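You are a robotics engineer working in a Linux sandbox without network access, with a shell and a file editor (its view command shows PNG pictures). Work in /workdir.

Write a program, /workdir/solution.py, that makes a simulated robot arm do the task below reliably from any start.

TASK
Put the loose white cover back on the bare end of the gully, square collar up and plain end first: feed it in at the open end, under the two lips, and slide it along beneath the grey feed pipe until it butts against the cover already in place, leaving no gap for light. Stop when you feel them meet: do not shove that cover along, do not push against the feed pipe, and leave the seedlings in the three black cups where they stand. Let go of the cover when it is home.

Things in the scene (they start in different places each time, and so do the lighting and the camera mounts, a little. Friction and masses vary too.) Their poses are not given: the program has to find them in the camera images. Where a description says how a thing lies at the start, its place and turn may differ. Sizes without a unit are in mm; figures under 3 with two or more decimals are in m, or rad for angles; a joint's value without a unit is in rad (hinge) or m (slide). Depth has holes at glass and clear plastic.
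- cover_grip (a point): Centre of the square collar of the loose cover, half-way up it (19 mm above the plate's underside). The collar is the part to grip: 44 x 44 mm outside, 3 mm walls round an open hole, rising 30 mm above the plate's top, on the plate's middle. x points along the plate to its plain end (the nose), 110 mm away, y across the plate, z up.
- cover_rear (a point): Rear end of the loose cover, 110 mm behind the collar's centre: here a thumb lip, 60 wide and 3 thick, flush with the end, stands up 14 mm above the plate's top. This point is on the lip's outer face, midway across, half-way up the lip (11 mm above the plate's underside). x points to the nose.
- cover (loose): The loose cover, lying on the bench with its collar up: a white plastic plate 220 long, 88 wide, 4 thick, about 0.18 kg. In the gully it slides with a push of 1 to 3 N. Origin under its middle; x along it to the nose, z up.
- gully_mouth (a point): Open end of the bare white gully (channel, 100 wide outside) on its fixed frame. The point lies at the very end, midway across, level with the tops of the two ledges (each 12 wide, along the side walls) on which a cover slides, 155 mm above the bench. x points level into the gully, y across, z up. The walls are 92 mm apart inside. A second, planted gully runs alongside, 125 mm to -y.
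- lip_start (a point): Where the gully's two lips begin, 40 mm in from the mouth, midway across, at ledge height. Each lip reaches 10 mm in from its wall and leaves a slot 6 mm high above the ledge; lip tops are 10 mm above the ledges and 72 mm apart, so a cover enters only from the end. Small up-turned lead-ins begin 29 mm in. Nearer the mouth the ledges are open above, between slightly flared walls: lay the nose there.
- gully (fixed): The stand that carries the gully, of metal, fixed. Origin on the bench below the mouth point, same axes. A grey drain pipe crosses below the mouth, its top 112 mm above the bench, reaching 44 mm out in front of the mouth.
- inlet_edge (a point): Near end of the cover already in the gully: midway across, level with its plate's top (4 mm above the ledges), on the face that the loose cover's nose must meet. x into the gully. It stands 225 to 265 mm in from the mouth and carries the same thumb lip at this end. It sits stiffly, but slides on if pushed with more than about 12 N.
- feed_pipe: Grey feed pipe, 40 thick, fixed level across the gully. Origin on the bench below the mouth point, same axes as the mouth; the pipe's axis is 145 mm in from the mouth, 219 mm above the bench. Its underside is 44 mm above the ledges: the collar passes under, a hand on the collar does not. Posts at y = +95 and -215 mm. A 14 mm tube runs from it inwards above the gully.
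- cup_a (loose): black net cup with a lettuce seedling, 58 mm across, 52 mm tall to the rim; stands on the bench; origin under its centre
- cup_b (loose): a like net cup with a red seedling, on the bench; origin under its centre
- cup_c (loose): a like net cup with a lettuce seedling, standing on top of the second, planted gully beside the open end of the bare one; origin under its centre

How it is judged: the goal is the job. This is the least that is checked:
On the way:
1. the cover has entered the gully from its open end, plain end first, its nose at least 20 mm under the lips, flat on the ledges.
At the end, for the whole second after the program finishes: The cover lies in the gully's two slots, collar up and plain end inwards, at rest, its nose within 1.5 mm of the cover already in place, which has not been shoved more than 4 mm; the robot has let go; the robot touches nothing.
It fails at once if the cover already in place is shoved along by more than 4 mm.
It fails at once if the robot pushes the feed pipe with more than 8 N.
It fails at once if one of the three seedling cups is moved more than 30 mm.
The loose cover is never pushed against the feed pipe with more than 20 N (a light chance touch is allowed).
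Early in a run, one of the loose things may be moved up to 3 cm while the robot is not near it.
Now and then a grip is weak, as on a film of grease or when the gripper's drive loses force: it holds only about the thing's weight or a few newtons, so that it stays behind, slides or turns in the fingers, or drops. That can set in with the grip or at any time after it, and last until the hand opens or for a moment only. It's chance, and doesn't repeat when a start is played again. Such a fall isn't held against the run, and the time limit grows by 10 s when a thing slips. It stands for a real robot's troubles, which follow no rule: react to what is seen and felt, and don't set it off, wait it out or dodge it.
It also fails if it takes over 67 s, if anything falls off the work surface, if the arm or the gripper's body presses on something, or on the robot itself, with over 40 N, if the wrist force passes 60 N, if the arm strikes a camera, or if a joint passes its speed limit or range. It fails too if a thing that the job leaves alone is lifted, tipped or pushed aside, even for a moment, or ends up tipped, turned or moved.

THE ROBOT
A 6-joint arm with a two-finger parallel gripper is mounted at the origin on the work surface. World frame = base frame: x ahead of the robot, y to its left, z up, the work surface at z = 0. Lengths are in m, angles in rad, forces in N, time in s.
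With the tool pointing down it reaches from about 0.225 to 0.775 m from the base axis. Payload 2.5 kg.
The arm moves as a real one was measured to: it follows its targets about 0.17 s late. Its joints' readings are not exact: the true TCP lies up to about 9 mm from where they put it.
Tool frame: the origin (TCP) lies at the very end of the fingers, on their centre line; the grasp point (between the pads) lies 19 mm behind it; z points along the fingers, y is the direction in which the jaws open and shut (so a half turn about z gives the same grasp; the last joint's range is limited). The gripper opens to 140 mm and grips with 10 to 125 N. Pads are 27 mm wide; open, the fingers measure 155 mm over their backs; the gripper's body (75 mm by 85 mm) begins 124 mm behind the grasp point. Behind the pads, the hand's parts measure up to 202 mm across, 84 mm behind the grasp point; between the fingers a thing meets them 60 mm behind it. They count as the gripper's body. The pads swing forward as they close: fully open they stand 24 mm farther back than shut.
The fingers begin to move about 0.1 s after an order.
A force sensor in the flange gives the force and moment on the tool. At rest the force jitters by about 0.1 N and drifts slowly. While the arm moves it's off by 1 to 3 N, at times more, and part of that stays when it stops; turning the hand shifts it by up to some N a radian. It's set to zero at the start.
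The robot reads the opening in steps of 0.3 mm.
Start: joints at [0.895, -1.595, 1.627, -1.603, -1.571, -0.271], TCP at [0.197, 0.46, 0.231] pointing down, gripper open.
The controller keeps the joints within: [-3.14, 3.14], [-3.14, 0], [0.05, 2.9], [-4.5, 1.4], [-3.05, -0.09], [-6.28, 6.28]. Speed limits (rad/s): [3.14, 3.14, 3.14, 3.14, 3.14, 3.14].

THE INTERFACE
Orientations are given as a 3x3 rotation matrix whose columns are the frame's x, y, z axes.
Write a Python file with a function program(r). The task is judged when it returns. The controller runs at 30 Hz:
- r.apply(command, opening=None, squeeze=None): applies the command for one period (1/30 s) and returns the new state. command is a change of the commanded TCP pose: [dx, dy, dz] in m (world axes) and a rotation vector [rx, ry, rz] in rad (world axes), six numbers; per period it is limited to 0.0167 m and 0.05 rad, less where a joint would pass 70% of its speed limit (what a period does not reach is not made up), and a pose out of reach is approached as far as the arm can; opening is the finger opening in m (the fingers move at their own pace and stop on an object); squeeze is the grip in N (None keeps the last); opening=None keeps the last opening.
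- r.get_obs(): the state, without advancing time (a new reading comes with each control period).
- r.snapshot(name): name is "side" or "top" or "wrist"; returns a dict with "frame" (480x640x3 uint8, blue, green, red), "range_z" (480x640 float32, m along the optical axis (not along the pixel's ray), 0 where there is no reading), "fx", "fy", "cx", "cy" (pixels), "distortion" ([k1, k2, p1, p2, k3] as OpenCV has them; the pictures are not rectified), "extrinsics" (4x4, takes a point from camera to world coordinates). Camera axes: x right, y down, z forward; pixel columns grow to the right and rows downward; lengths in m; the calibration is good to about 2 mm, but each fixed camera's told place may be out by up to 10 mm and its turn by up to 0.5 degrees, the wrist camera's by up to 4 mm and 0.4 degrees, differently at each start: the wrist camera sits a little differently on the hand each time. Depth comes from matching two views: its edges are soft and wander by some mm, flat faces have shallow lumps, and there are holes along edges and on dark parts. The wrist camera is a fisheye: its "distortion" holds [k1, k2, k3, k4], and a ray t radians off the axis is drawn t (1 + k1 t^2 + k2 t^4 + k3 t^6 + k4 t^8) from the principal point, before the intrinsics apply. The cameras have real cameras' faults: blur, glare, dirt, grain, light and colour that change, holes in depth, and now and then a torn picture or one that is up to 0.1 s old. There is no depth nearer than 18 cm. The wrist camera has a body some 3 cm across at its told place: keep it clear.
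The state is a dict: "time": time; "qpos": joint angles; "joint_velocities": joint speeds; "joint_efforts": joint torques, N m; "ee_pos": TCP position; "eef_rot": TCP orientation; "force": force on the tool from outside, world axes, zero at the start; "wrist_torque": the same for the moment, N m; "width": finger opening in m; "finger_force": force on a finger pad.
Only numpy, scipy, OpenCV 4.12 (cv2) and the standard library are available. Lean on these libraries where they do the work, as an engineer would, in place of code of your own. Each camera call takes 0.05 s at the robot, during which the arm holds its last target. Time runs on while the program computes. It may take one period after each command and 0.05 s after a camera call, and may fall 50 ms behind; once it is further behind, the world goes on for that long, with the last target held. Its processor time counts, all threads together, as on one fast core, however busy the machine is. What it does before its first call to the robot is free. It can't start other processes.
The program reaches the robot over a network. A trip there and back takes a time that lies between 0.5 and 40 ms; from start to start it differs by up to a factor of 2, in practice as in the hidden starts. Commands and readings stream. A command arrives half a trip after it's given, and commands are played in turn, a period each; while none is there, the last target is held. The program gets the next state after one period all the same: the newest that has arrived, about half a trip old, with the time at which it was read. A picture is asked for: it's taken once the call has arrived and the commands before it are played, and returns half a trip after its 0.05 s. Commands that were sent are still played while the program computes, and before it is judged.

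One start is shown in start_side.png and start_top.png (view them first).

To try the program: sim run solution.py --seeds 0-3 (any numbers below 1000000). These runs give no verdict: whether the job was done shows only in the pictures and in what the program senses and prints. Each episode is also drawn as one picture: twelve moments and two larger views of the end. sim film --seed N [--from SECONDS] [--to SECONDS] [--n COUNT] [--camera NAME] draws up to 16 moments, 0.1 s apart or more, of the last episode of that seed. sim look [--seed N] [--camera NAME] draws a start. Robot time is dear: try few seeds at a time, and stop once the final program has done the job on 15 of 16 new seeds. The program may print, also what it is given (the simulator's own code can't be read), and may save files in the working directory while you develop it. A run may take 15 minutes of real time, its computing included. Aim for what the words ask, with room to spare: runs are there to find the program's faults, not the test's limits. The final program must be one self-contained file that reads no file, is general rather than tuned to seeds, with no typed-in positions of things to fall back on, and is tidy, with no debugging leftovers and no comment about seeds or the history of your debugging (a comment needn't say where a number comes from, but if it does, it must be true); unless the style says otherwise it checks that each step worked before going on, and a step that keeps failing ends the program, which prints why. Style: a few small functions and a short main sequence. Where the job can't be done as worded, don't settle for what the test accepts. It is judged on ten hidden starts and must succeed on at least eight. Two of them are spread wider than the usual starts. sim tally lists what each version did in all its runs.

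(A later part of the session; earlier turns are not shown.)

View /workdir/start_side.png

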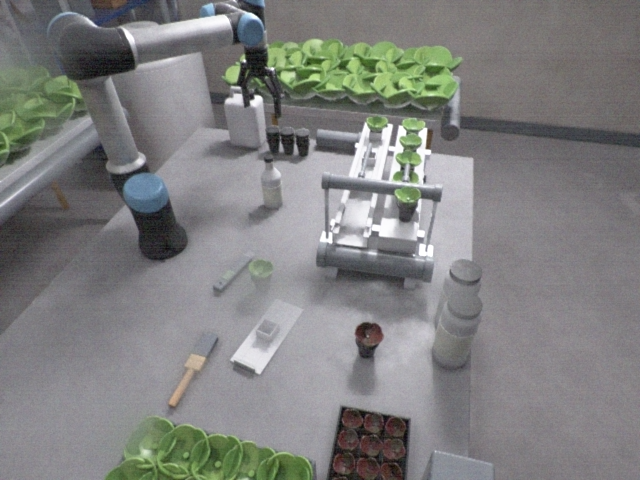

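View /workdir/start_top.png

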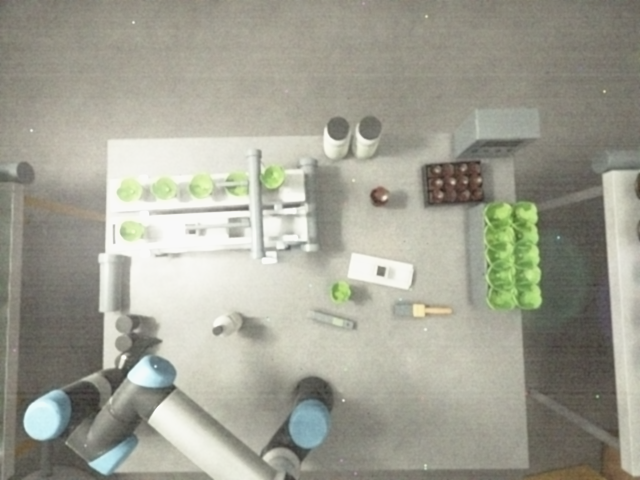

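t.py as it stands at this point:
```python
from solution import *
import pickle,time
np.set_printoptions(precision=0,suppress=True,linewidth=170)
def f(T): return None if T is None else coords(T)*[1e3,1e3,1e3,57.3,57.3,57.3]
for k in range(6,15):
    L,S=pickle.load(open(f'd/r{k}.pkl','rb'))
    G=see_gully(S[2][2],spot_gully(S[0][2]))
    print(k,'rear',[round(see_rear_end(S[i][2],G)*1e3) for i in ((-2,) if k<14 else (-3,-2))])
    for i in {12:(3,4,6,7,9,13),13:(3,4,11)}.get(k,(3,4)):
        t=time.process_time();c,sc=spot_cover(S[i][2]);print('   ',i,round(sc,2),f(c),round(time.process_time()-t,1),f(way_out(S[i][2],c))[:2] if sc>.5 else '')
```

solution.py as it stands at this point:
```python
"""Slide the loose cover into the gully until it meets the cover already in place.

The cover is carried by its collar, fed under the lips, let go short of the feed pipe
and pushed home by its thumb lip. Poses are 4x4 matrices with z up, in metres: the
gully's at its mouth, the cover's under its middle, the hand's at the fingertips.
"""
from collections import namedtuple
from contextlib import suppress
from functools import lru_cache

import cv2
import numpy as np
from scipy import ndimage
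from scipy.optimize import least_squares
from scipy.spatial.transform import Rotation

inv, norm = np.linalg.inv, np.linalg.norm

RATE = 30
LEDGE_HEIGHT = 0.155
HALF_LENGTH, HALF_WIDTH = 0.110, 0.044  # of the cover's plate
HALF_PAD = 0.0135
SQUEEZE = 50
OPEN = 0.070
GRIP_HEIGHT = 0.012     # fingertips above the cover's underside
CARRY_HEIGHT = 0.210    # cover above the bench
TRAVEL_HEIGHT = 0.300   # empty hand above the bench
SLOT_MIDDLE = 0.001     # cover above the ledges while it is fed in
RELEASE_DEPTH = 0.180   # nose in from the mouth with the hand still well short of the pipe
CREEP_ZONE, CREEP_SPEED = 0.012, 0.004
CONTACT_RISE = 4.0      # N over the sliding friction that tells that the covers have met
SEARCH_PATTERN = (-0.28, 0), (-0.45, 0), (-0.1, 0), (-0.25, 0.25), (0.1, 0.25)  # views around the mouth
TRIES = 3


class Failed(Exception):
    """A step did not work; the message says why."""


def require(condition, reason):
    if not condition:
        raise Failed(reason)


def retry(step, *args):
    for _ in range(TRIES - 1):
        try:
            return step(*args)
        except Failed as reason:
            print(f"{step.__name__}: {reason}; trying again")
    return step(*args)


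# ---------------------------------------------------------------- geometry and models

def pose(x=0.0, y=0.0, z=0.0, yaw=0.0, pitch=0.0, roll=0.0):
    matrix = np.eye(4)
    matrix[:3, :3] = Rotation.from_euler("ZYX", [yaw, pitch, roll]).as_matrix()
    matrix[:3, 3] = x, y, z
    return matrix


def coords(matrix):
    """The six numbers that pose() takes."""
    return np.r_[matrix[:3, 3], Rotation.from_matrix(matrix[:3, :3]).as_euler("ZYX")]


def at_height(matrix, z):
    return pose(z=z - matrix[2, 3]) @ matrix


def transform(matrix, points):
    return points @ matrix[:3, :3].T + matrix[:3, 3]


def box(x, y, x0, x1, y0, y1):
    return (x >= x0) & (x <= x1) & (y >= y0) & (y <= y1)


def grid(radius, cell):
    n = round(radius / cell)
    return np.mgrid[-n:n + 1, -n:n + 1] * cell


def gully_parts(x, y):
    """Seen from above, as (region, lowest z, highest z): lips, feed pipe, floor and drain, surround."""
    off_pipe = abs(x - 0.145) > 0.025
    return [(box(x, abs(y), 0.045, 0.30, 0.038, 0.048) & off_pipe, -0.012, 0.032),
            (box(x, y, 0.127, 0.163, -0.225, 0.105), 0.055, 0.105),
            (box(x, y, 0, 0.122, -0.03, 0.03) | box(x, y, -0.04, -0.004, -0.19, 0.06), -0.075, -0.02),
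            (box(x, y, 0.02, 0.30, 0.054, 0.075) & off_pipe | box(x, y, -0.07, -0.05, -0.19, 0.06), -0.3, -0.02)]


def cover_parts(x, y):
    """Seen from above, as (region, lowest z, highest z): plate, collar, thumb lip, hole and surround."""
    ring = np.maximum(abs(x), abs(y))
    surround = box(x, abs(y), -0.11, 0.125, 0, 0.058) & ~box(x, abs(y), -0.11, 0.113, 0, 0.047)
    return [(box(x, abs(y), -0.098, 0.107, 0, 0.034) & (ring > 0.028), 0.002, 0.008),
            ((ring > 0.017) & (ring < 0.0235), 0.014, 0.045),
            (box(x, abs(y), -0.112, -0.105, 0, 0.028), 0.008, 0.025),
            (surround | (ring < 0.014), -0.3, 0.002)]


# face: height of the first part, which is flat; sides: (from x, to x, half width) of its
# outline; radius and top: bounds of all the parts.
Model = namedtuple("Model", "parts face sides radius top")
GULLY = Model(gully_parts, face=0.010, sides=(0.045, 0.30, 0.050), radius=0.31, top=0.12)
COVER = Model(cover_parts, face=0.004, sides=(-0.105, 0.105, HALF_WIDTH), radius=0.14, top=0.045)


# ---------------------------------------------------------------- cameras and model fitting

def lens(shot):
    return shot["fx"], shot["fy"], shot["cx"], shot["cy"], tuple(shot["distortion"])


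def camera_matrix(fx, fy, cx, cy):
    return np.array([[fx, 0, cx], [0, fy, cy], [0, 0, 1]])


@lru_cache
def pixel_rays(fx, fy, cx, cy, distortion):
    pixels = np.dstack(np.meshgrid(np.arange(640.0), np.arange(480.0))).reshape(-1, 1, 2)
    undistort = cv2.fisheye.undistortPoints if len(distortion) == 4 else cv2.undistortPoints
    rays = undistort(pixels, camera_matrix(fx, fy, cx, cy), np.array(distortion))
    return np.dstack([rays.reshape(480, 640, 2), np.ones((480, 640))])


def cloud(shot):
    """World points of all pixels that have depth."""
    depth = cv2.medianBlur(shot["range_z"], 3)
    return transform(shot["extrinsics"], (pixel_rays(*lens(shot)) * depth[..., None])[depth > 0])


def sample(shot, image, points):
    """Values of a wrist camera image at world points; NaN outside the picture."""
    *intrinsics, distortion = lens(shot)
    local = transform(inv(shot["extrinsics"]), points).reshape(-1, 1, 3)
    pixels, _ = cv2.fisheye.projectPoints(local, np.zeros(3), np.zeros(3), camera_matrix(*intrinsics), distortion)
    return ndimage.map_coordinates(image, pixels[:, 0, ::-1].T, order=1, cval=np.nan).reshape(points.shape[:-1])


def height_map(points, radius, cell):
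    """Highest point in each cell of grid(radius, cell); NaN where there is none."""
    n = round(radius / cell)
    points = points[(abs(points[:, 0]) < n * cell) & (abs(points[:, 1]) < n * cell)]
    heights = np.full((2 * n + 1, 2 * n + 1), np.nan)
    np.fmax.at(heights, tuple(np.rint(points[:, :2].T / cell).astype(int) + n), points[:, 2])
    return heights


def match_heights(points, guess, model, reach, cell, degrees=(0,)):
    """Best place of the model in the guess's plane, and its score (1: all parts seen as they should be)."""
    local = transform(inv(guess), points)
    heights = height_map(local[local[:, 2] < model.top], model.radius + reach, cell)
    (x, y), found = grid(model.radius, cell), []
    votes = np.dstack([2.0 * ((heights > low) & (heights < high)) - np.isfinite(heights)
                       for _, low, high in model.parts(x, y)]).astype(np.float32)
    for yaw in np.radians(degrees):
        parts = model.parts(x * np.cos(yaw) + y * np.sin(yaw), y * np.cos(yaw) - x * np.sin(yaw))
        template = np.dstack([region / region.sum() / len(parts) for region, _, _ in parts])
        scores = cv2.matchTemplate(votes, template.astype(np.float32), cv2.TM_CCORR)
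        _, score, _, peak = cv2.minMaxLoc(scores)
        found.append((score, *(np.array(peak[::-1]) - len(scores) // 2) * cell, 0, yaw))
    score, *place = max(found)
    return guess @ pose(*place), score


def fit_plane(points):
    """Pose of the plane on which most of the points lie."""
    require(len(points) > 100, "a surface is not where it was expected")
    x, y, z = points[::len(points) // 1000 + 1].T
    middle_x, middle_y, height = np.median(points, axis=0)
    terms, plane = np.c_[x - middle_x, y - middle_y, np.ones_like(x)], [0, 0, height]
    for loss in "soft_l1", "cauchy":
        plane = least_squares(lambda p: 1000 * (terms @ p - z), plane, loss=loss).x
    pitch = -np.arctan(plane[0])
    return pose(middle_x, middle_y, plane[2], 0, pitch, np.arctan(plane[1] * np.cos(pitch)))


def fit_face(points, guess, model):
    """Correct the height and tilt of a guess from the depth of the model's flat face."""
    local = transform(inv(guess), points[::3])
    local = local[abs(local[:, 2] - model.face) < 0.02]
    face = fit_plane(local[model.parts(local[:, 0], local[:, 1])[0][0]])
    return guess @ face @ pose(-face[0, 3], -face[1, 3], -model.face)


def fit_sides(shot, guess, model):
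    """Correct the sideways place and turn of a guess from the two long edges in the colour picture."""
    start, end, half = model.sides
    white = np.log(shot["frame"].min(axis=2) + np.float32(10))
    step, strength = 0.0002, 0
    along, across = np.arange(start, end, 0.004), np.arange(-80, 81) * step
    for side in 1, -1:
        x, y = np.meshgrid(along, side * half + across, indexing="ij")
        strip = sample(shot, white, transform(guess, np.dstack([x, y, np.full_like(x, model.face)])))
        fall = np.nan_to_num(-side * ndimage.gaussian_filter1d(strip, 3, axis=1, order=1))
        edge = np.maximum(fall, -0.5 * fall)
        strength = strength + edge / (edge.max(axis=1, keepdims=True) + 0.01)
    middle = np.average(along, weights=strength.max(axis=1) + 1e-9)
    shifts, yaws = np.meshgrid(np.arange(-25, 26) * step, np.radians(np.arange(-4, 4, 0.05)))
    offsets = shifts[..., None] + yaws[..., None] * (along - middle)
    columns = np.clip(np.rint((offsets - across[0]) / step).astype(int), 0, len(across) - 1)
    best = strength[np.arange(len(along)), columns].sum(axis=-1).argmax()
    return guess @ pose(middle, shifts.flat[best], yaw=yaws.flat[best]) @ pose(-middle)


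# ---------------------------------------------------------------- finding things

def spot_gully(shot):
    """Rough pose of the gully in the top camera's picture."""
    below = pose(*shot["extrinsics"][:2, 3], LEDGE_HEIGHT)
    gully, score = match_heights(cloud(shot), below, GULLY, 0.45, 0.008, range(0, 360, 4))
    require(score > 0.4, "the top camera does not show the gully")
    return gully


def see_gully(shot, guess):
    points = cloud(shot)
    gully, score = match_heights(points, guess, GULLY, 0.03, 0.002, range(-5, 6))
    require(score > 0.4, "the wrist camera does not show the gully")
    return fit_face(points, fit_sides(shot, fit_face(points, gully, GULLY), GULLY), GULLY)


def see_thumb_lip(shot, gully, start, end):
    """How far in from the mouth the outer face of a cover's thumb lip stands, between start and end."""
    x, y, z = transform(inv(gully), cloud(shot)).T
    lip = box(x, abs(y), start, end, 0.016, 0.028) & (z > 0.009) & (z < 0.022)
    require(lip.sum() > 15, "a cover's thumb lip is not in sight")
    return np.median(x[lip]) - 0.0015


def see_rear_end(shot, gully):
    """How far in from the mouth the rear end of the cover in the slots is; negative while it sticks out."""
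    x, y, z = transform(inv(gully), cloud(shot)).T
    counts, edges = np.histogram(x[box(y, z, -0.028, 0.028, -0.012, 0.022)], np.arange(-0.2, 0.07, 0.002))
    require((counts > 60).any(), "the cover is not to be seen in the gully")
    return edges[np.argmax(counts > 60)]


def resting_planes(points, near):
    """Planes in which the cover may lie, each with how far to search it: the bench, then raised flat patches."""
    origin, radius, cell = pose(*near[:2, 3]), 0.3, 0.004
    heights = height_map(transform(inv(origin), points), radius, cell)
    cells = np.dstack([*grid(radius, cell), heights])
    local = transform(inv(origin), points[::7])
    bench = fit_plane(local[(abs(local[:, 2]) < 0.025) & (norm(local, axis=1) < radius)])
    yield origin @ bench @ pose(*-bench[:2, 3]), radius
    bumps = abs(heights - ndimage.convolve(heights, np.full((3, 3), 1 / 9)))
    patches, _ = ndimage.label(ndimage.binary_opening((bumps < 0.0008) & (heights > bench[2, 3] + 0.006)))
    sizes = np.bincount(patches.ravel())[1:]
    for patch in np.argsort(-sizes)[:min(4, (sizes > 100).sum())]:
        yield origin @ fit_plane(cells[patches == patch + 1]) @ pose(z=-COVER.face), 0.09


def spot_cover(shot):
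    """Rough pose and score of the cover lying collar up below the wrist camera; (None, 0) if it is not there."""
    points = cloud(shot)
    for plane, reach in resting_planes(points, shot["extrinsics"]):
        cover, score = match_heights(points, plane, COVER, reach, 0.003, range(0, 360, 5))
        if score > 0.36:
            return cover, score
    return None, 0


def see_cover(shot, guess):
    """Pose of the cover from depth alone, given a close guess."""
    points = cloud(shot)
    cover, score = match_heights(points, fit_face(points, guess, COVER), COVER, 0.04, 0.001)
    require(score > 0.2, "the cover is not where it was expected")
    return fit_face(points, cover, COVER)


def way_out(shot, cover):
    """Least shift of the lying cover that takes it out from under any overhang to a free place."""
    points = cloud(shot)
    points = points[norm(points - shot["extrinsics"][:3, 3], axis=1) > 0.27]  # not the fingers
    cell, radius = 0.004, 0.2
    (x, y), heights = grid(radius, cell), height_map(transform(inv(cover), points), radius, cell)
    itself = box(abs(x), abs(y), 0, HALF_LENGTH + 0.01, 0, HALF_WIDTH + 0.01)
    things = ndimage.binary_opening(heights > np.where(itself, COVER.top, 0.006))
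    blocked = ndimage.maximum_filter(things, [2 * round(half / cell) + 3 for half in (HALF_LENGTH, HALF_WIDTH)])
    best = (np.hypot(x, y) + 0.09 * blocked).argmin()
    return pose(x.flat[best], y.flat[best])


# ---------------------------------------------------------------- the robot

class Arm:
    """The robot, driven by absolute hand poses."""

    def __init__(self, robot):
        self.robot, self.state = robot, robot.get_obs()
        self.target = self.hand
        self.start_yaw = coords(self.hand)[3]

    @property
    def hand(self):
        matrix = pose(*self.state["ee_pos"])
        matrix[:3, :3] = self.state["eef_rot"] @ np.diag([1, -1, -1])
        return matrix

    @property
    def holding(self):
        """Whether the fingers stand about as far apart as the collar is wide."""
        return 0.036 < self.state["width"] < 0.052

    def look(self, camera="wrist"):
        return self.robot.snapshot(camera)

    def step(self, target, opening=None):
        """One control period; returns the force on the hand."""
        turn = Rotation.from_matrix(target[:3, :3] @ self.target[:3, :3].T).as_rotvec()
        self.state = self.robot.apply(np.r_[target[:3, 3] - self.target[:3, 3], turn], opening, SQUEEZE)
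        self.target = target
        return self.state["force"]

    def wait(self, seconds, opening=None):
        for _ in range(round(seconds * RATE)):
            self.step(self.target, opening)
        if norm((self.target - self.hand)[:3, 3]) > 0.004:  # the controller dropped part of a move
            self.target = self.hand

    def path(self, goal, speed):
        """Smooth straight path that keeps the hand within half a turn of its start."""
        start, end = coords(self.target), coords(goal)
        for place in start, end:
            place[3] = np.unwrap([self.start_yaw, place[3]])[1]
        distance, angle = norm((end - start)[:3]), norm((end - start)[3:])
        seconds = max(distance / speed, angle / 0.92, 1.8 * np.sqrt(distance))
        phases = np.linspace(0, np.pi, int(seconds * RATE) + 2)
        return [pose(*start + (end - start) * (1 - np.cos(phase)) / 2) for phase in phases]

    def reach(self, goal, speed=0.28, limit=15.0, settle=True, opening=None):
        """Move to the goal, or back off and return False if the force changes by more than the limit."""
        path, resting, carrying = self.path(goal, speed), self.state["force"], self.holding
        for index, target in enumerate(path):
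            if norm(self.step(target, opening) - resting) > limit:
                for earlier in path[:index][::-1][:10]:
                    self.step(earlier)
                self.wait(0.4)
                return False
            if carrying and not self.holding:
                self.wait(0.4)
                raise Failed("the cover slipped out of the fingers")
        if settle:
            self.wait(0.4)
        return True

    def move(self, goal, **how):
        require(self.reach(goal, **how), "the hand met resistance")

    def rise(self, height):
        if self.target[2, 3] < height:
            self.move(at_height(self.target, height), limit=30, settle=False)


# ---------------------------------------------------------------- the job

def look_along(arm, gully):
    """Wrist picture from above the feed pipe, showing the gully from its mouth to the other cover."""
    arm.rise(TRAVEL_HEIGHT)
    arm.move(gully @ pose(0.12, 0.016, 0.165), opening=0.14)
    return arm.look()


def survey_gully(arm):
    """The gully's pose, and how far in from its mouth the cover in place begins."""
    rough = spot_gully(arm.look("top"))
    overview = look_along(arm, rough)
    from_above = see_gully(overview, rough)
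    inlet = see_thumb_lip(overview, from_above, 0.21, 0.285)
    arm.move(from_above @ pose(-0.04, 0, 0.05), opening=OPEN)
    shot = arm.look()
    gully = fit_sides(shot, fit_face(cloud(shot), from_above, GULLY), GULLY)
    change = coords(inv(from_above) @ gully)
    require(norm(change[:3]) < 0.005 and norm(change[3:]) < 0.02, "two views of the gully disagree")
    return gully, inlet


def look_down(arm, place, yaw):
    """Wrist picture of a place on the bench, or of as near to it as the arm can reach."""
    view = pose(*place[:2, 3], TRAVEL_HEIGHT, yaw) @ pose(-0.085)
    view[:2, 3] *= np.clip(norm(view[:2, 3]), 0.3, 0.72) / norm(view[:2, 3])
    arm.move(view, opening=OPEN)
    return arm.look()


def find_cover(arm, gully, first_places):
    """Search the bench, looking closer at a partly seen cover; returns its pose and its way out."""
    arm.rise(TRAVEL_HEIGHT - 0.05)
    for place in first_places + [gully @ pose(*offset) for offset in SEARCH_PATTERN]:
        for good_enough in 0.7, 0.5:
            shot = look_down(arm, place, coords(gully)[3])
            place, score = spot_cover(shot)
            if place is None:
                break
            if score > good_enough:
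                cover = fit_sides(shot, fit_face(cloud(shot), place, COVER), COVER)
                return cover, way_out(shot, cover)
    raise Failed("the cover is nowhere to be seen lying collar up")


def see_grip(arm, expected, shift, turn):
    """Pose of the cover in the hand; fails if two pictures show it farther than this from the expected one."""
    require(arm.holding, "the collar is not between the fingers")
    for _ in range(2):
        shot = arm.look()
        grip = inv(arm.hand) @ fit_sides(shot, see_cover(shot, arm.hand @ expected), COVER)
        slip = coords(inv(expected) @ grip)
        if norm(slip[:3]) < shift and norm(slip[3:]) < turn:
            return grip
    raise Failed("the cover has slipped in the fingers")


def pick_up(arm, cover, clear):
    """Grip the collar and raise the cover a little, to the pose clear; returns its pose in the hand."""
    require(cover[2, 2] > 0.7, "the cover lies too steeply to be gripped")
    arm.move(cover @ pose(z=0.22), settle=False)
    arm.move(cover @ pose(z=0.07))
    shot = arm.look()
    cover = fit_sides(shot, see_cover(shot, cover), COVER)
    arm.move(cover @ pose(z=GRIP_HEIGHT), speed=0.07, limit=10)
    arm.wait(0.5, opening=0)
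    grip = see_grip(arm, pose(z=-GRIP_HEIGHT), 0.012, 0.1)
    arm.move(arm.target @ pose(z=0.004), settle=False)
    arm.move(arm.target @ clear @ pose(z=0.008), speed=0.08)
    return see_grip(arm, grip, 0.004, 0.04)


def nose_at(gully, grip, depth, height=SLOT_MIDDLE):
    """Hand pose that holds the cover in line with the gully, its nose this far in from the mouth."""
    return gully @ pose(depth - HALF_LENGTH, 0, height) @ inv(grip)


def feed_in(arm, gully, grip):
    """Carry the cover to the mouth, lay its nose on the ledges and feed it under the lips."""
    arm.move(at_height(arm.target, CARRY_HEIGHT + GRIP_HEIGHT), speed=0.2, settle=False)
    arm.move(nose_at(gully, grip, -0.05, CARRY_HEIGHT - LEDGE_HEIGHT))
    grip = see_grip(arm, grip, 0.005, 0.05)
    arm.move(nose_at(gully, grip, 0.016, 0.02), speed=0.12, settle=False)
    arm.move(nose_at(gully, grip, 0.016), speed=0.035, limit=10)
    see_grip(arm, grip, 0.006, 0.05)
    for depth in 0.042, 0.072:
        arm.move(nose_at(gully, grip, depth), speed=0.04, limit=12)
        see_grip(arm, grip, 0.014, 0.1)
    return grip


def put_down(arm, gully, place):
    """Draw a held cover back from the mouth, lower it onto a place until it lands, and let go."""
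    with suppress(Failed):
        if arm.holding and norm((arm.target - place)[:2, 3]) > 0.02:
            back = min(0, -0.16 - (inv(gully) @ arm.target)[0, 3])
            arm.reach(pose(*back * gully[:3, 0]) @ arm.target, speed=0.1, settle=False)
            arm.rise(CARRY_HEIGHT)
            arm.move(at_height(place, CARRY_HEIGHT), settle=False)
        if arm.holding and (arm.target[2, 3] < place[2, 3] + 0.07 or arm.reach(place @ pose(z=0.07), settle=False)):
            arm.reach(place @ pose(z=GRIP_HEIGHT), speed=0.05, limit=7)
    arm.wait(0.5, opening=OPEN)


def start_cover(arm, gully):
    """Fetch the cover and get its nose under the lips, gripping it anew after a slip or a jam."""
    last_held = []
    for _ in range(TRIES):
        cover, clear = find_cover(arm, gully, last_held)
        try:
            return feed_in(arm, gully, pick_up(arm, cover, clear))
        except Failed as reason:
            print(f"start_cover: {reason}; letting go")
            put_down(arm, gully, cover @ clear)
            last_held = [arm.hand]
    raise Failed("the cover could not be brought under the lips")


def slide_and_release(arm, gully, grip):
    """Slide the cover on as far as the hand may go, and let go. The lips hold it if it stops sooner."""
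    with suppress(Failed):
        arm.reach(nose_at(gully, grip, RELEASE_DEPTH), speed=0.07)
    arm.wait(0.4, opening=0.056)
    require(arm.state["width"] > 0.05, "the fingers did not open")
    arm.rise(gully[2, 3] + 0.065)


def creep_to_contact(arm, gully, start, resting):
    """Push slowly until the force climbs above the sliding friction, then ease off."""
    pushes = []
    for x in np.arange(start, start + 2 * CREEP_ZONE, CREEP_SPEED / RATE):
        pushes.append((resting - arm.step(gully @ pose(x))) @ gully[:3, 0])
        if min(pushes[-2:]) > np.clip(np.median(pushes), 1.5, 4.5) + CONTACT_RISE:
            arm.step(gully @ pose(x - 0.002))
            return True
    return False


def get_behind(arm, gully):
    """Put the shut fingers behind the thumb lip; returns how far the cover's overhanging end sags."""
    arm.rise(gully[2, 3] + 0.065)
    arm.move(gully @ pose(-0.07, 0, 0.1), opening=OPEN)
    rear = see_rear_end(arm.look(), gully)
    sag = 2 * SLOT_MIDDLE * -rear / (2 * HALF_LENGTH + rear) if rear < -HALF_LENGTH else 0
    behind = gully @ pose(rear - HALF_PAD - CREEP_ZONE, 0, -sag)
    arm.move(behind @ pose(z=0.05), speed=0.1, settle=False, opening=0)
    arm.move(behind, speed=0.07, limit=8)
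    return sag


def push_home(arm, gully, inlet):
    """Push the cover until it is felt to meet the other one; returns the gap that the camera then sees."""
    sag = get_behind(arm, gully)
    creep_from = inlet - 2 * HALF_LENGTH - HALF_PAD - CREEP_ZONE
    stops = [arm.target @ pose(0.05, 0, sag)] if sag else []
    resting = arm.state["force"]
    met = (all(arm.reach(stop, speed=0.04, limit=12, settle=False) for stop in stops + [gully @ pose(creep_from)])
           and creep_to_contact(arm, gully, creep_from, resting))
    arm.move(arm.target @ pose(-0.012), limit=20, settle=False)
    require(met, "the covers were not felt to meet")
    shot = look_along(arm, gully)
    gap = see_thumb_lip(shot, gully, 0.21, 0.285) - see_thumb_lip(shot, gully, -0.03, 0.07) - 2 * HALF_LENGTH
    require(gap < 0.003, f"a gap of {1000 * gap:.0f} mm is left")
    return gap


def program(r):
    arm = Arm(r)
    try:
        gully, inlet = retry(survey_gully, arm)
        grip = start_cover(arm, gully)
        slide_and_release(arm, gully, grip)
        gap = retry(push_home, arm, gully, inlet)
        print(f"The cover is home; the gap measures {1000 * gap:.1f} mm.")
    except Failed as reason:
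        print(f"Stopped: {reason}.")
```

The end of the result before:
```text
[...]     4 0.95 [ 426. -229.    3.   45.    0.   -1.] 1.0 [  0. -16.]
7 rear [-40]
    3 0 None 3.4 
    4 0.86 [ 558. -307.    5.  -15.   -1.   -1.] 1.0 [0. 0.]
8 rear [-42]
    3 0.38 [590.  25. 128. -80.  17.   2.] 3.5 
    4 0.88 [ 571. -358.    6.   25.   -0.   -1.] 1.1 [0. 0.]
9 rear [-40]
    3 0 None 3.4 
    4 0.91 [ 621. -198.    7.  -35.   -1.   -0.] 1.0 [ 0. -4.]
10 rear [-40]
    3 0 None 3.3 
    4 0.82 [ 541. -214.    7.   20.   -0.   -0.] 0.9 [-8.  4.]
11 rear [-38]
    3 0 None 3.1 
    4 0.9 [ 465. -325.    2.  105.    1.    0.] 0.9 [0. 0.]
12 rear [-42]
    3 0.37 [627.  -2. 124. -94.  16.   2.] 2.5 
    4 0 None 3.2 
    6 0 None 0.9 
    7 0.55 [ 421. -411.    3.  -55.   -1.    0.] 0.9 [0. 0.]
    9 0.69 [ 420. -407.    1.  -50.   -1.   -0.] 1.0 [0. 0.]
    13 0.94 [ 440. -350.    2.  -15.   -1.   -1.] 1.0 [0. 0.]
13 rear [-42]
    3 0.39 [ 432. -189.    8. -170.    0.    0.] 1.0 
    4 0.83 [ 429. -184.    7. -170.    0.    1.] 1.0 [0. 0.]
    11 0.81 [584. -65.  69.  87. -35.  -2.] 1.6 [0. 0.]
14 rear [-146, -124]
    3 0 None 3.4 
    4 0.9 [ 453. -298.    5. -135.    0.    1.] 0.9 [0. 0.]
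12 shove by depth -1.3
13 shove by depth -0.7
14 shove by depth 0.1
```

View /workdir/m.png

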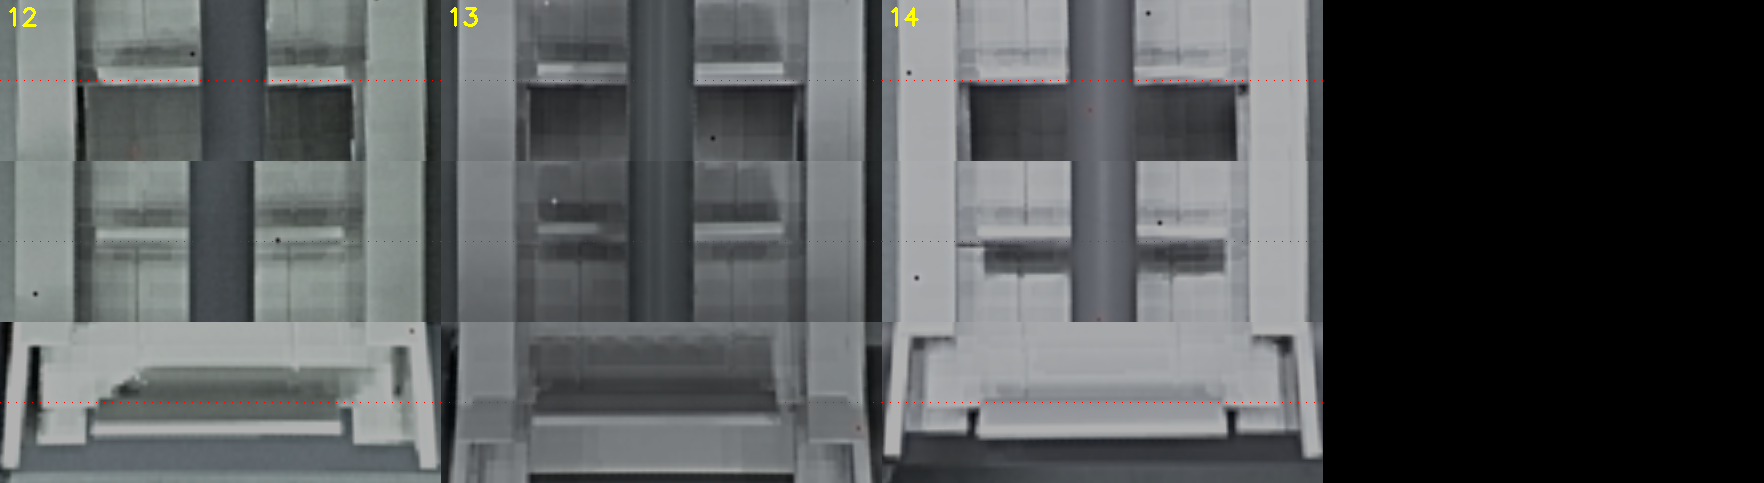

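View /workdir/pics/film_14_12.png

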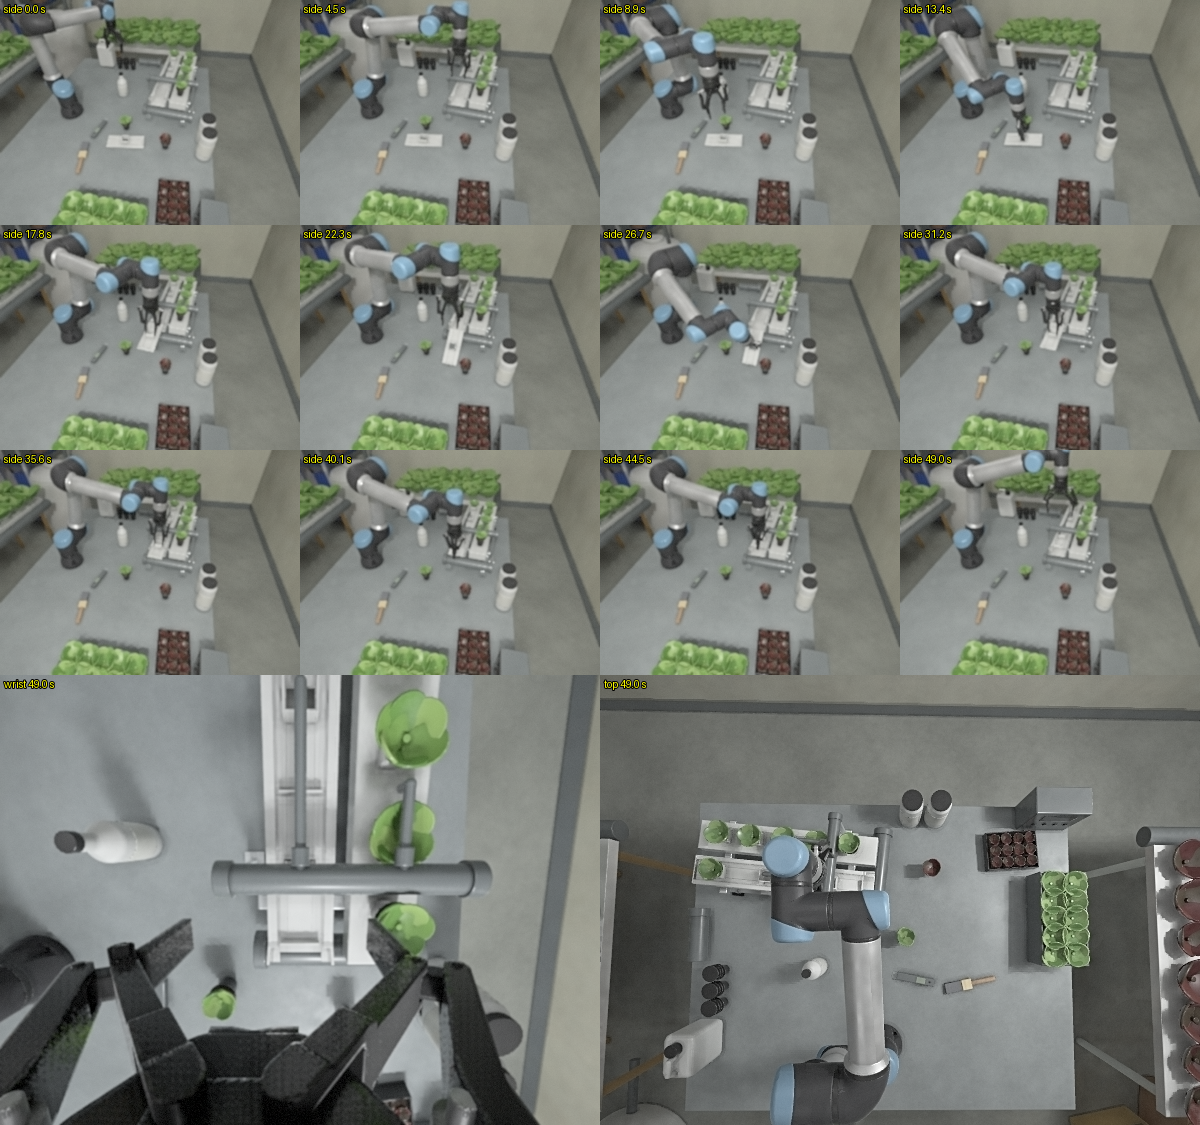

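```bash
cd /workdir; cat > fine.py <<'E'
from solution import *
import pickle,lib0,sys
A=[]
def edge(s,T,z,ys,x0,x1,sign):
    xs=np.arange(x0,x1,.0001);X,Y=np.meshgrid(xs,ys,indexing='ij')
    I=sample(s,s['frame'].astype(np.float32).mean(2),transform(T,np.dstack([X,Y,X*0+z])))
    g=sign*ndimage.gaussian_filter1d(I,5,axis=0,order=1);best=(-1e9,)
    for a in np.arange(-2,2,.05):
        p=ndimage.map_coordinates(g,[np.arange(len(xs))[:,None]-np.radians(a)*Y/.0001,np.arange(len(ys))[None]+0*X],order=1).mean(1)
        best=max(best,(p.max(),xs[p.argmax()]*1e3,a))
    return best
for k in sys.argv[1:]:
    L,S=pickle.load(open(f'd/r{k}.pkl','rb'))
    W=[s for n,o,s in S if n=='wrist']
    G=see_gully(W[0],spot_gully(S[0][2]));i=see_thumb_lip(W[0],G,.21,.285)
    G2=fit_sides(W[-1],fit_face(cloud(W[-1]),G,GULLY),GULLY)
    yl=np.r_[np.arange(-.048,-.038,.0005),np.arange(.038,.048,.0005)]
    ref=[np.mean([edge(s,g,.219,yl,.118,.132,-1)[1],edge(s,g,.219,yl,.158,.172,1)[1]]) for s,g in((W[0],G),(W[-1],G2))]
    G2=G2@pose((ref[1]-ref[0])/1e3)
    a=edge(W[0],G,0,np.r_[np.arange(-.031,-.014,.0005),np.arange(.014,.031,.0005)],i-.005,i+.005,1)
    b=edge(W[-1],G2,.018,np.arange(-.027,.027,.0005),i-.226,i-.216,1)
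    print(k,'inlet %.1f yaw %.2f | rear yaw %.2f (contrast %.1f)| gap %.1f | shove(depth) %.1f'%(a[1],a[2],b[2],b[0],a[1]-b[1]-220,(see_thumb_lip(W[-1],G2,.21,.285)-i)*1e3))
    X,Y=lib0.grid(-.012,.012,-.045,.045,.0002)
    A.append(cv2.putText(np.vstack([lib0.ortho(s,g@pose(i),X,Y,.004)[::-1,::-1] for s,g in((W[0],G),(W[-1],G2))]),k,(5,25),0,.8,(0,0,255),2))
while len(A)%4:A.append(A[0]*0)
cv2.imwrite('m.png',np.vstack([np.hstack(A[i:i+4]) for i in range(0,len(A),4)]))
E
python3 fine.py 4 5 6 7 8 9 10 11 12 13 14
```

View /workdir/m.png

```text
4 inlet 250.9 yaw 0.00 | rear yaw 0.00 (contrast 3.7)| gap 4.6 | shove(depth) -1.1
5 inlet 230.0 yaw 0.00 | rear yaw 0.00 (contrast 6.8)| gap 3.3 | shove(depth) -3.4
6 inlet 228.8 yaw 0.20 | rear yaw 0.00 (contrast 6.4)| gap 2.3 | shove(depth) -4.1
7 inlet 238.0 yaw 0.00 | rear yaw 0.00 (contrast 6.0)| gap 0.6 | shove(depth) -1.0
8 inlet 260.9 yaw 0.00 | rear yaw 0.00 (contrast 0.7)| gap 0.2 | shove(depth) -0.6
9 inlet 264.4 yaw -0.20 | rear yaw 0.40 (contrast 1.6)| gap -0.8 | shove(depth) -0.8
10 inlet 255.1 yaw -0.35 | rear yaw 0.25 (contrast 4.0)| gap -3.8 | shove(depth) 1.8
11 inlet 248.6 yaw -0.20 | rear yaw 0.20 (contrast 7.0)| gap -2.8 | shove(depth) 2.3
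12 inlet 233.4 yaw 0.00 | rear yaw 0.30 (contrast 1.2)| gap -4.2 | shove(depth) 4.1
13 inlet 258.0 yaw -0.25 | rear yaw 0.00 (contrast 7.6)| gap 3.8 | shove(depth) 6.2
14 inlet 229.4 yaw 0.00 | rear yaw 0.45 (contrast 7.4)| gap 0.3 | shove(depth) 0.9
```

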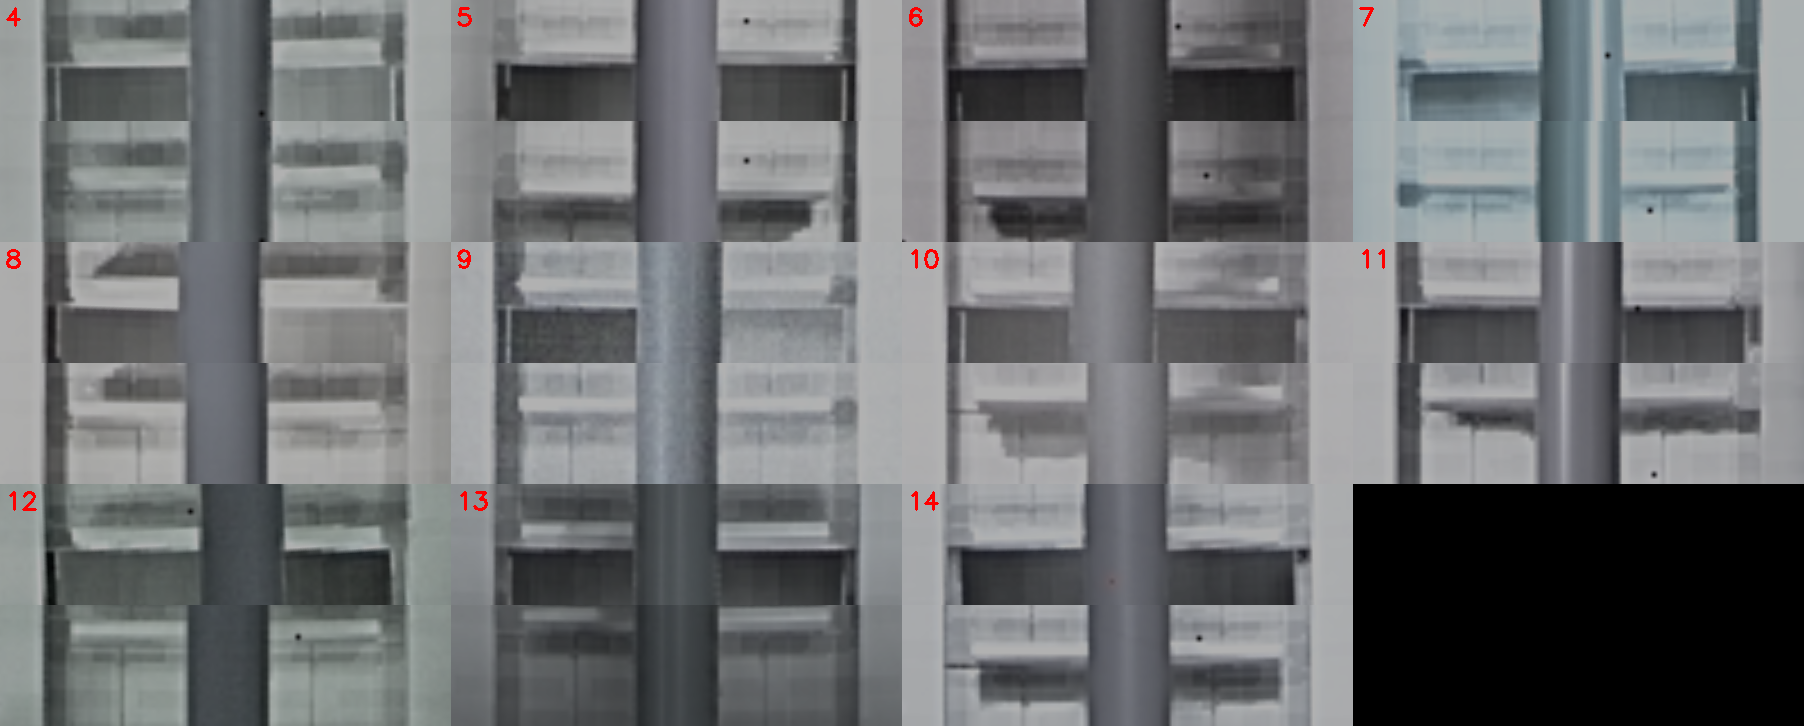

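```bash
cd /workdir; sed -i '/ref=\[/d;/G2=G2@pose/d;/yl=np/d' fine.py; python3 fine.py 4 5 6 7 8 9 10 11 12 13 14
python3 - <<'E'
s=open('solution.py').read()
def rep(a,b):
    global s
    assert s.count(a)==1,a
    s=s.replace(a,b)
rep('''"""Planes in which the cover may lie, each with how far to search it: the bench, then raised flat patches."""''','''"""Where the cover may lie, as (plane, how far to search, score needed): the bench, then raised flat patches."""''')
rep("pose(*-bench[:2, 3]), radius\n","pose(*-bench[:2, 3]), radius, 0.33\n")
rep("@ pose(z=-COVER.face), 0.09\n","@ pose(z=-COVER.face), 0.09, 0.5\n")
rep("for plane, reach in","for plane, reach, needed in")
rep("score > 0.36","score > needed")
open('solution.py','w').write(s)
E
mk(){ (cat solution.py wrap.py; echo "_AFTER,_DELAY,_LAST,_W=$2"; cat inj.py) > f$1.py; sim run f$1.py --seeds $3 | grep -v "see_grip [0-9]"; }
mk c 6,0.3,5,0.046 11
(cat solution.py wrap.py; cat <<'E'
_n=[0];_sg=see_grip
def see_grip(arm,*a):
    v=_sg(arm,*a);_n[0]+=1
    if _n[0]==5: raise Failed('test: pretend slip')
    return v
E
) > fd.py; sim run fd.py --seeds 3 | grep -v "see_grip [0-9]"
```

```text
4 inlet 250.9 yaw 0.00 | rear yaw -0.25 (contrast 5.7)| gap 3.7 | shove(depth) 0.1
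5 inlet 230.0 yaw 0.00 | rear yaw 0.25 (contrast 6.8)| gap -0.3 | shove(depth) 0.2
6 inlet 228.8 yaw 0.20 | rear yaw 0.00 (contrast 6.4)| gap -1.0 | shove(depth) -0.8
7 inlet 238.0 yaw 0.00 | rear yaw 0.00 (contrast 6.0)| gap 0.2 | shove(depth) -0.6
8 inlet 260.9 yaw 0.00 | rear yaw 0.00 (contrast 0.7)| gap -0.1 | shove(depth) -0.2
9 inlet 264.4 yaw -0.20 | rear yaw 0.35 (contrast 1.6)| gap -0.5 | shove(depth) -1.1
10 inlet 255.1 yaw -0.35 | rear yaw 0.30 (contrast 4.4)| gap -1.4 | shove(depth) -0.8
11 inlet 248.6 yaw -0.20 | rear yaw 0.20 (contrast 7.0)| gap 0.4 | shove(depth) -0.8
12 inlet 233.4 yaw 0.00 | rear yaw 0.00 (contrast 4.9)| gap 0.3 | shove(depth) -1.3
13 inlet 258.0 yaw -0.25 | rear yaw 0.00 (contrast 1.3)| gap -0.7 | shove(depth) -0.7
14 inlet 229.4 yaw 0.00 | rear yaw 0.45 (contrast 7.4)| gap 1.1 | shove(depth) 0.1
seed 11: ran (45.66 s, 2.05 s of it while the program computed)
  peaks (forces smoothed over 0.04 s; joint_speed as a share of its limit): {'wrist_N': 13.41, 'joint_speed': 0.43}
  printed:
      survey_gully 4.8 ([503.6, -12.6, 156.9, 81.7, 0.5, -1.0], 232.0) [0.89, 0.69] F [1.1, 0.6, 0.4] 0
      find_cover 6.9 ([420.9, -410.1, 2.5, -52.7, -0.9, -0.0], [0.0, 0.0]) [0.82] F [0.5, 0.1, -0.0] 0
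      slide_and_release 25.8  [] F [0.6, 0.5, 0.2] 0
    push_home: the covers were not felt to meet; trying again
      creep_to_contact 42.1 (True, 4.7) [] F [-1.6, -8.9, 2.8] 4
    The cover is home; the gap measures 0.1 mm.
    log 15 t 44.2667
seed 11 drawn, picture: /workdir/pics/film_16_11.png
1 run
seed 3: ran (60.89 s, 3.1 s of it while the program computed)
  peaks (forces smoothed over 0.04 s; joint_speed as a share of its limit): {'wrist_N': 27.7, 'joint_speed': 0.45}
  printed:
      survey_gully 5.4 ([597.8, -179.3, 161.2, 92.9, 0.7, -0.4], 230.6) [0.9, 0.66] F [-0.8, 0.4, -0.5] 0
      find_cover 7.2 ([596.6, -335.0, 5.4, -147.9, -0.3, 0.6], [0.0, 0.0]) [0.95] F [-0.2, 0.2, -0.4] 0
    start_cover: test: pretend slip; letting go
      put_down 27.6  [] F [-2.8, -1.9, -0.3] 0
      find_cover 31.2 ([593.9, -338.9, 6.1, -147.8, -0.1, 0.6], [0.0, 0.0]) [0.87] F [-0.6, 0.6, -0.6] 0
      slide_and_release 49.3  [] F [-1.0, 0.5, 0.3] 0
      creep_to_contact 57.3 (True, 2.7) [] F [0.6, -8.6, 0.9] 4
    The cover is home; the gap measures -1.4 mm.
    log 16 t 59.4667
seed 3 drawn, picture: /workdir/pics/film_17_3.png
1 run
```

```bash
cd /workdir; cat > tr.py <<'E'
from solution import *
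import pickle,sys
np.set_printoptions(precision=1,suppress=True,linewidth=170)
L,S=pickle.load(open(f'd/r{sys.argv[1]}.pkl','rb'))
G=see_gully(S[1][2],spot_gully(S[0][2]))
for c,op,o in L[::4]:
    if float(sys.argv[2])<o['time']<float(sys.argv[3]): print(round(o['time'],2),transform(inv(G),o['ee_pos'])*1e3,o['force']@G[:3,:3],round(o['width']*1e3,1),round(o['finger_force']))
E
python3 tr.py 15 29 32; echo; python3 tr.py 15 35.5 38.5; echo; python3 tr.py 16 25.8 27.6
```

```text
29.02 [-169.6    2.7   -1.3] [-0.2 -0.4  0.2] 0.0 0
29.15 [-169.6    2.7   -2.9] [-0.1 -0.3  0.5] 0.0 0
29.28 [-169.6    2.7   -3.2] [-0.2 -0.3  0.9] 0.0 0
29.42 [-169.6    2.7   -3.2] [-0.5 -0.4  0.6] 0.0 0
29.55 [-168.8    2.7   -3.2] [-0.6 -0.4  1. ] 0.0 0
29.68 [-166.1    2.7   -3. ] [-0.7  0.1  0.1] 0.0 0
29.82 [-161.2    2.6   -2.7] [-0.4 -0.7  0.6] 0.0 0
29.95 [-154.5    2.6   -2.2] [-0.  -0.6  0.2] 0.0 1
30.08 [-146.9    2.6   -1.7] [-2.6 -0.4  0.6] 0.0 1
30.22 [-138.9    2.6   -1.1] [-1.4 -0.2 -0.5] 0.0 0
30.35 [-131.5    2.6   -0.6] [-2.   0.1 -0. ] 0.0 0
30.48 [-125.6    2.5   -0.2] [-0.8 -0.2 -0.1] 0.0 1
30.62 [-121.8    2.5    0.1] [-0.8 -0.6 -0.4] 0.0 1
30.75 [-120.2    2.5    0.2] [-1.5 -0.4 -0.1] 0.0 1
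30.88 [-119.2    2.6    0.2] [-1.6 -0.4  0.4] 0.0 1
31.02 [-117.5    2.5    0.2] [-1.8 -0.9  0.4] 0.0 1
31.15 [-114.7    2.5    0.2] [-1.5  0.2  0.9] 0.0 1
31.28 [-110.7    2.5    0.2] [-1.9  0.3  0.6] 0.0 1
31.42 [-105.7    2.5    0.2] [-2.7 -1.1  1.1] 0.0 1
31.55 [-99.9   2.4   0.3] [-3.9 -0.2  2.6] 0.0 2
31.68 [-93.3   2.2   0.4] [-7.  -0.6  4. ] 0.0 3
31.82 [-86.1   2.1   0.6] [-8.8 -0.6  5.8] 0.0 4
31.95 [-78.5   1.9   0.7] [-10.3  -0.8   7.8] 0.0 5

35.61 [-85.5   2.5  12.4] [ 0.2 -0.3 -0.8] 0.0 0
35.74 [-85.5   2.6   3.9] [-0.6 -0.9  0.7] 0.0 0
35.88 [-85.5   2.6   0.9] [-0.1 -0.6  0.6] 0.0 0
36.01 [-85.6   2.5   0.2] [-0.4 -0.7  0.5] 0.0 0
36.14 [-85.6   2.5   0. ] [-0.3 -0.2  0.6] 0.0 0
36.27 [-85.4   2.5  -0. ] [-0.3 -0.4  0.2] 0.0 0
36.41 [-84.2   2.5  -0. ] [-0.6 -0.4  0.3] 0.0 0
36.54 [-81.4   2.5  -0.1] [-0.8 -0.6  0.2] 0.0 0
36.67 [-76.9   2.5  -0.1] [-1.4 -0.6  0.2] 0.0 0
36.81 [-70.9   2.5  -0.1] [-2.3 -0.6 -0.3] 0.0 0
36.94 [-64.    2.4  -0.1] [-2.2  0.2  0.5] 0.0 1
37.08 [-56.2   2.4  -0.1] [-2.3 -0.1  0.9] 0.0 1
37.21 [-48.    2.3  -0.1] [-2.7 -0.9  2.4] 0.0 1
37.34 [-40.    2.2  -0.1] [-2.9 -0.4  2.5] 0.0 1
37.48 [-32.4   2.2  -0.2] [-2.3 -0.7  2.5] -0.0 1
37.61 [-25.8   2.2  -0.2] [-2.5 -0.8  2.8] -0.0 1
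37.74 [-20.4   2.2  -0.3] [-3.4 -0.6  1.6] -0.0 1
37.88 [-16.7   2.2  -0.3] [-3.1 -0.5  2.4] -0.0 1
38.01 [-14.7   2.2  -0.3] [-2.7 -0.2  2.4] -0.0 1
38.14 [-13.9   2.2  -0.3] [-2.9 -0.4  1.9] -0.0 1
38.27 [-13.3   2.2  -0.3] [-3.1 -0.2  1.9] -0.0 1
38.41 [-12.8   2.2  -0.3] [-2.8 -0.4  2.3] -0.0 1

25.82 [-153.9   11.5  -89. ] [-1.4  2.  -2.2] 41.7 51
25.95 [-153.9   11.5  -94.1] [-1.6  2.3 -2.6] 41.7 51
26.08 [-154.    11.6 -101.5] [-0.6  3.5 -2.9] 41.7 51
26.22 [-154.    11.6 -110.8] [-1.   2.2 -2.6] 41.7 51
26.35 [-154.    11.7 -120.8] [-1.3  2.2 -2.2] 41.7 51
26.48 [-154.    11.8 -130.4] [-1.7  2.2 -2.7] 41.7 51
26.62 [-154.    11.9 -138.3] [-1.5  2.  -2.1] 41.7 51
26.75 [-154.    12.  -143.5] [-1.7  4.7  1. ] 41.7 52
26.88 [-154.2   11.9 -144.3] [ 5.  13.4 20.1] 41.7 53
27.02 [-154.2   11.9 -144.3] [ 6.  15.1 23. ] 41.7 53
27.15 [-154.2   11.9 -144.3] [ 6.  15.2 23.3] 41.7 53
27.28 [-154.3   11.7 -145.2] [-1.3  2.9 -0.4] 53.6 0
27.42 [-154.1   11.8 -145.9] [-1.7  2.7 -0.1] 69.8 0
27.55 [-154.1   11.8 -145.9] [-1.4  3.1 -0.3] 69.8 0
```

```bash
cd /workdir; python3 - <<'E'
s=open('solution.py').read()
def rep(a,b):
    global s
    assert s.count(a)==1,a
    s=s.replace(a,b)
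rep("in enumerate(path):","in enumerate(path + path[-1:] * (9 if settle else 0)):")
rep("        if settle:\n            self.wait(0.4)","        if settle:\n            self.wait(0.1)")
rep('''    def path(self''','''    def fingers(self, opening):
        """Order an opening and wait until the fingers stand still."""
        self.wait(0.3, opening)
        for _ in range(15):
            width = self.state["width"]
            self.wait(0.1)
            if abs(self.state["width"] - width) < 0.001:
                break

    def path(self''')
rep("arm.wait(0.5, opening=0)","arm.fingers(0)")
rep("arm.wait(0.5, opening=OPEN)","arm.fingers(OPEN)")
rep("arm.wait(0.4, opening=0.056)","arm.fingers(0.056)")
rep("place @ pose(z=GRIP_HEIGHT), speed=0.05","place @ pose(z=GRIP_HEIGHT + 0.003), speed=0.05")
rep("lower it onto a place until it lands, and let go","lower it to just above a place, and let go")
rep("def look_down(arm, place, yaw)","def look_down(arm, place)")
rep("TRAVEL_HEIGHT, yaw)","TRAVEL_HEIGHT, coords(arm.target)[3])")
rep("look_down(arm, place, coords(gully)[3])","look_down(arm, place)")
rep("for depth in 0.042, 0.072:","for depth, allowed_lag in (0.045, 0.014), (0.072, 0.028):")
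rep("see_grip(arm, grip, 0.014, 0.1)","see_grip(arm, grip, allowed_lag, 0.1)")
rep("def creep_to_contact(arm, gully,","def creep_to_contact(arm, track,")
rep("arm.step(gully @ pose(x))) @ gully[:3, 0]","arm.step(track @ pose(x))) @ track[:3, 0]")
rep("arm.step(gully @ pose(x - 0.002))","arm.step(track @ pose(x - 0.002))")
a=s.index("def get_behind");b=s.index("    arm.move(arm.target @ pose(-0.012)")
s=s[:a]+'''def get_behind(arm, gully, track):
    """Put the shut fingers behind the thumb lip; returns how far below the track they are, for a sagging cover."""
    arm.rise(gully[2, 3] + 0.065)
    arm.move(gully @ pose(-0.07, 0, 0.1), opening=OPEN)
    rear = see_rear_end(arm.look(), gully)
    dip = 0.003 * -rear / (2 * HALF_LENGTH + rear) if rear < -HALF_LENGTH else 0
    behind = track @ pose(rear - HALF_PAD - CREEP_ZONE, 0, -dip)
    arm.move(behind @ pose(z=0.05), speed=0.1, settle=False, opening=0)
    arm.move(behind, speed=0.07, limit=8)
    return dip


def push_home(arm, gully, inlet):
    """Push the cover until it is felt to meet the other one; returns the gap that the camera then sees."""
    track = gully @ pose(pitch=-0.01)  # rises a little: the cover binds if the fingers drag its end down
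    dip = get_behind(arm, gully, track)
    creep_from = inlet - 2 * HALF_LENGTH - HALF_PAD - CREEP_ZONE
    stops = ([arm.target @ pose(0.05, 0, dip)] if dip else []) + [track @ pose(creep_from)]
    resting = arm.state["force"]
    met = (all(arm.reach(stop, speed=0.04, limit=12, settle=False) for stop in stops)
           and creep_to_contact(arm, track, creep_from, resting))
'''+s[b:]
open('solution.py','w').write(s)
E
mk(){ (cat solution.py wrap.py; echo "_AFTER,_DELAY,_LAST,_W=$2"; cat inj.py) > f$1.py; sim run f$1.py --seeds $3 | grep -v "see_grip [0-9]"; }
mk c 6,0.3,5,0.046 11
(cat solution.py wrap.py; tail -5 fd.py) > fe.py; sim run fe.py --seeds 3 | grep -v "see_grip [0-9]"
```

```text
seed 11: ran (40.88 s, 1.9 s of it while the program computed)
  peaks (forces smoothed over 0.04 s; joint_speed as a share of its limit): {'wrist_N': 9.41, 'joint_speed': 0.43}
  printed:
      survey_gully 4.7 ([503.2, -14.5, 157.1, 81.7, 0.6, -1.0], 234.3) [0.89, 0.7] F [0.6, 0.1, 0.3] 0
      find_cover 6.8 ([421.7, -411.3, 2.4, -52.7, -1.0, 0.1], [0.0, 0.0]) [0.85] F [0.3, 0.3, -0.5] 0
      slide_and_release 25.5  [] F [-0.9, -1.3, 0.5] 0
      creep_to_contact 37.4 (True, 4.4) [] F [-1.3, -8.9, 2.6] 4
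    The cover is home; the gap measures -0.1 mm.
    log 17 t 39.4833
seed 11 drawn, picture: /workdir/pics/film_18_11.png
1 run
seed 3: ran (57.23 s, 3.11 s of it while the program computed)
  peaks (forces smoothed over 0.04 s; joint_speed as a share of its limit): {'wrist_N': 7.79, 'joint_speed': 0.45}
  printed:
      survey_gully 5.3 ([597.8, -179.3, 161.3, 92.9, 0.7, -0.3], 230.5) [0.9, 0.67] F [-0.9, 0.7, -0.4] 0
      find_cover 7.2 ([594.4, -336.5, 5.4, -147.9, -0.2, 0.5], [0.0, 0.0]) [0.92] F [-0.5, 0.4, -0.4] 0
    start_cover: test: pretend slip; letting go
      put_down 27.5  [] F [-2.5, -1.9, 0.2] 0
      find_cover 29.4 ([594.8, -338.8, 6.6, -147.9, 0.3, 0.9], [0.0, 0.0]) [0.91] F [-3.0, -1.7, -0.3] 0
      slide_and_release 45.7  [] F [-0.7, -0.4, 0.5] 0
      creep_to_contact 53.6 (True, 2.5) [] F [-0.9, -7.0, -1.3] 3
    The cover is home; the gap measures -0.3 mm.
    log 18 t 55.7917
seed 3 drawn, picture: /workdir/pics/film_19_3.png
1 run
```

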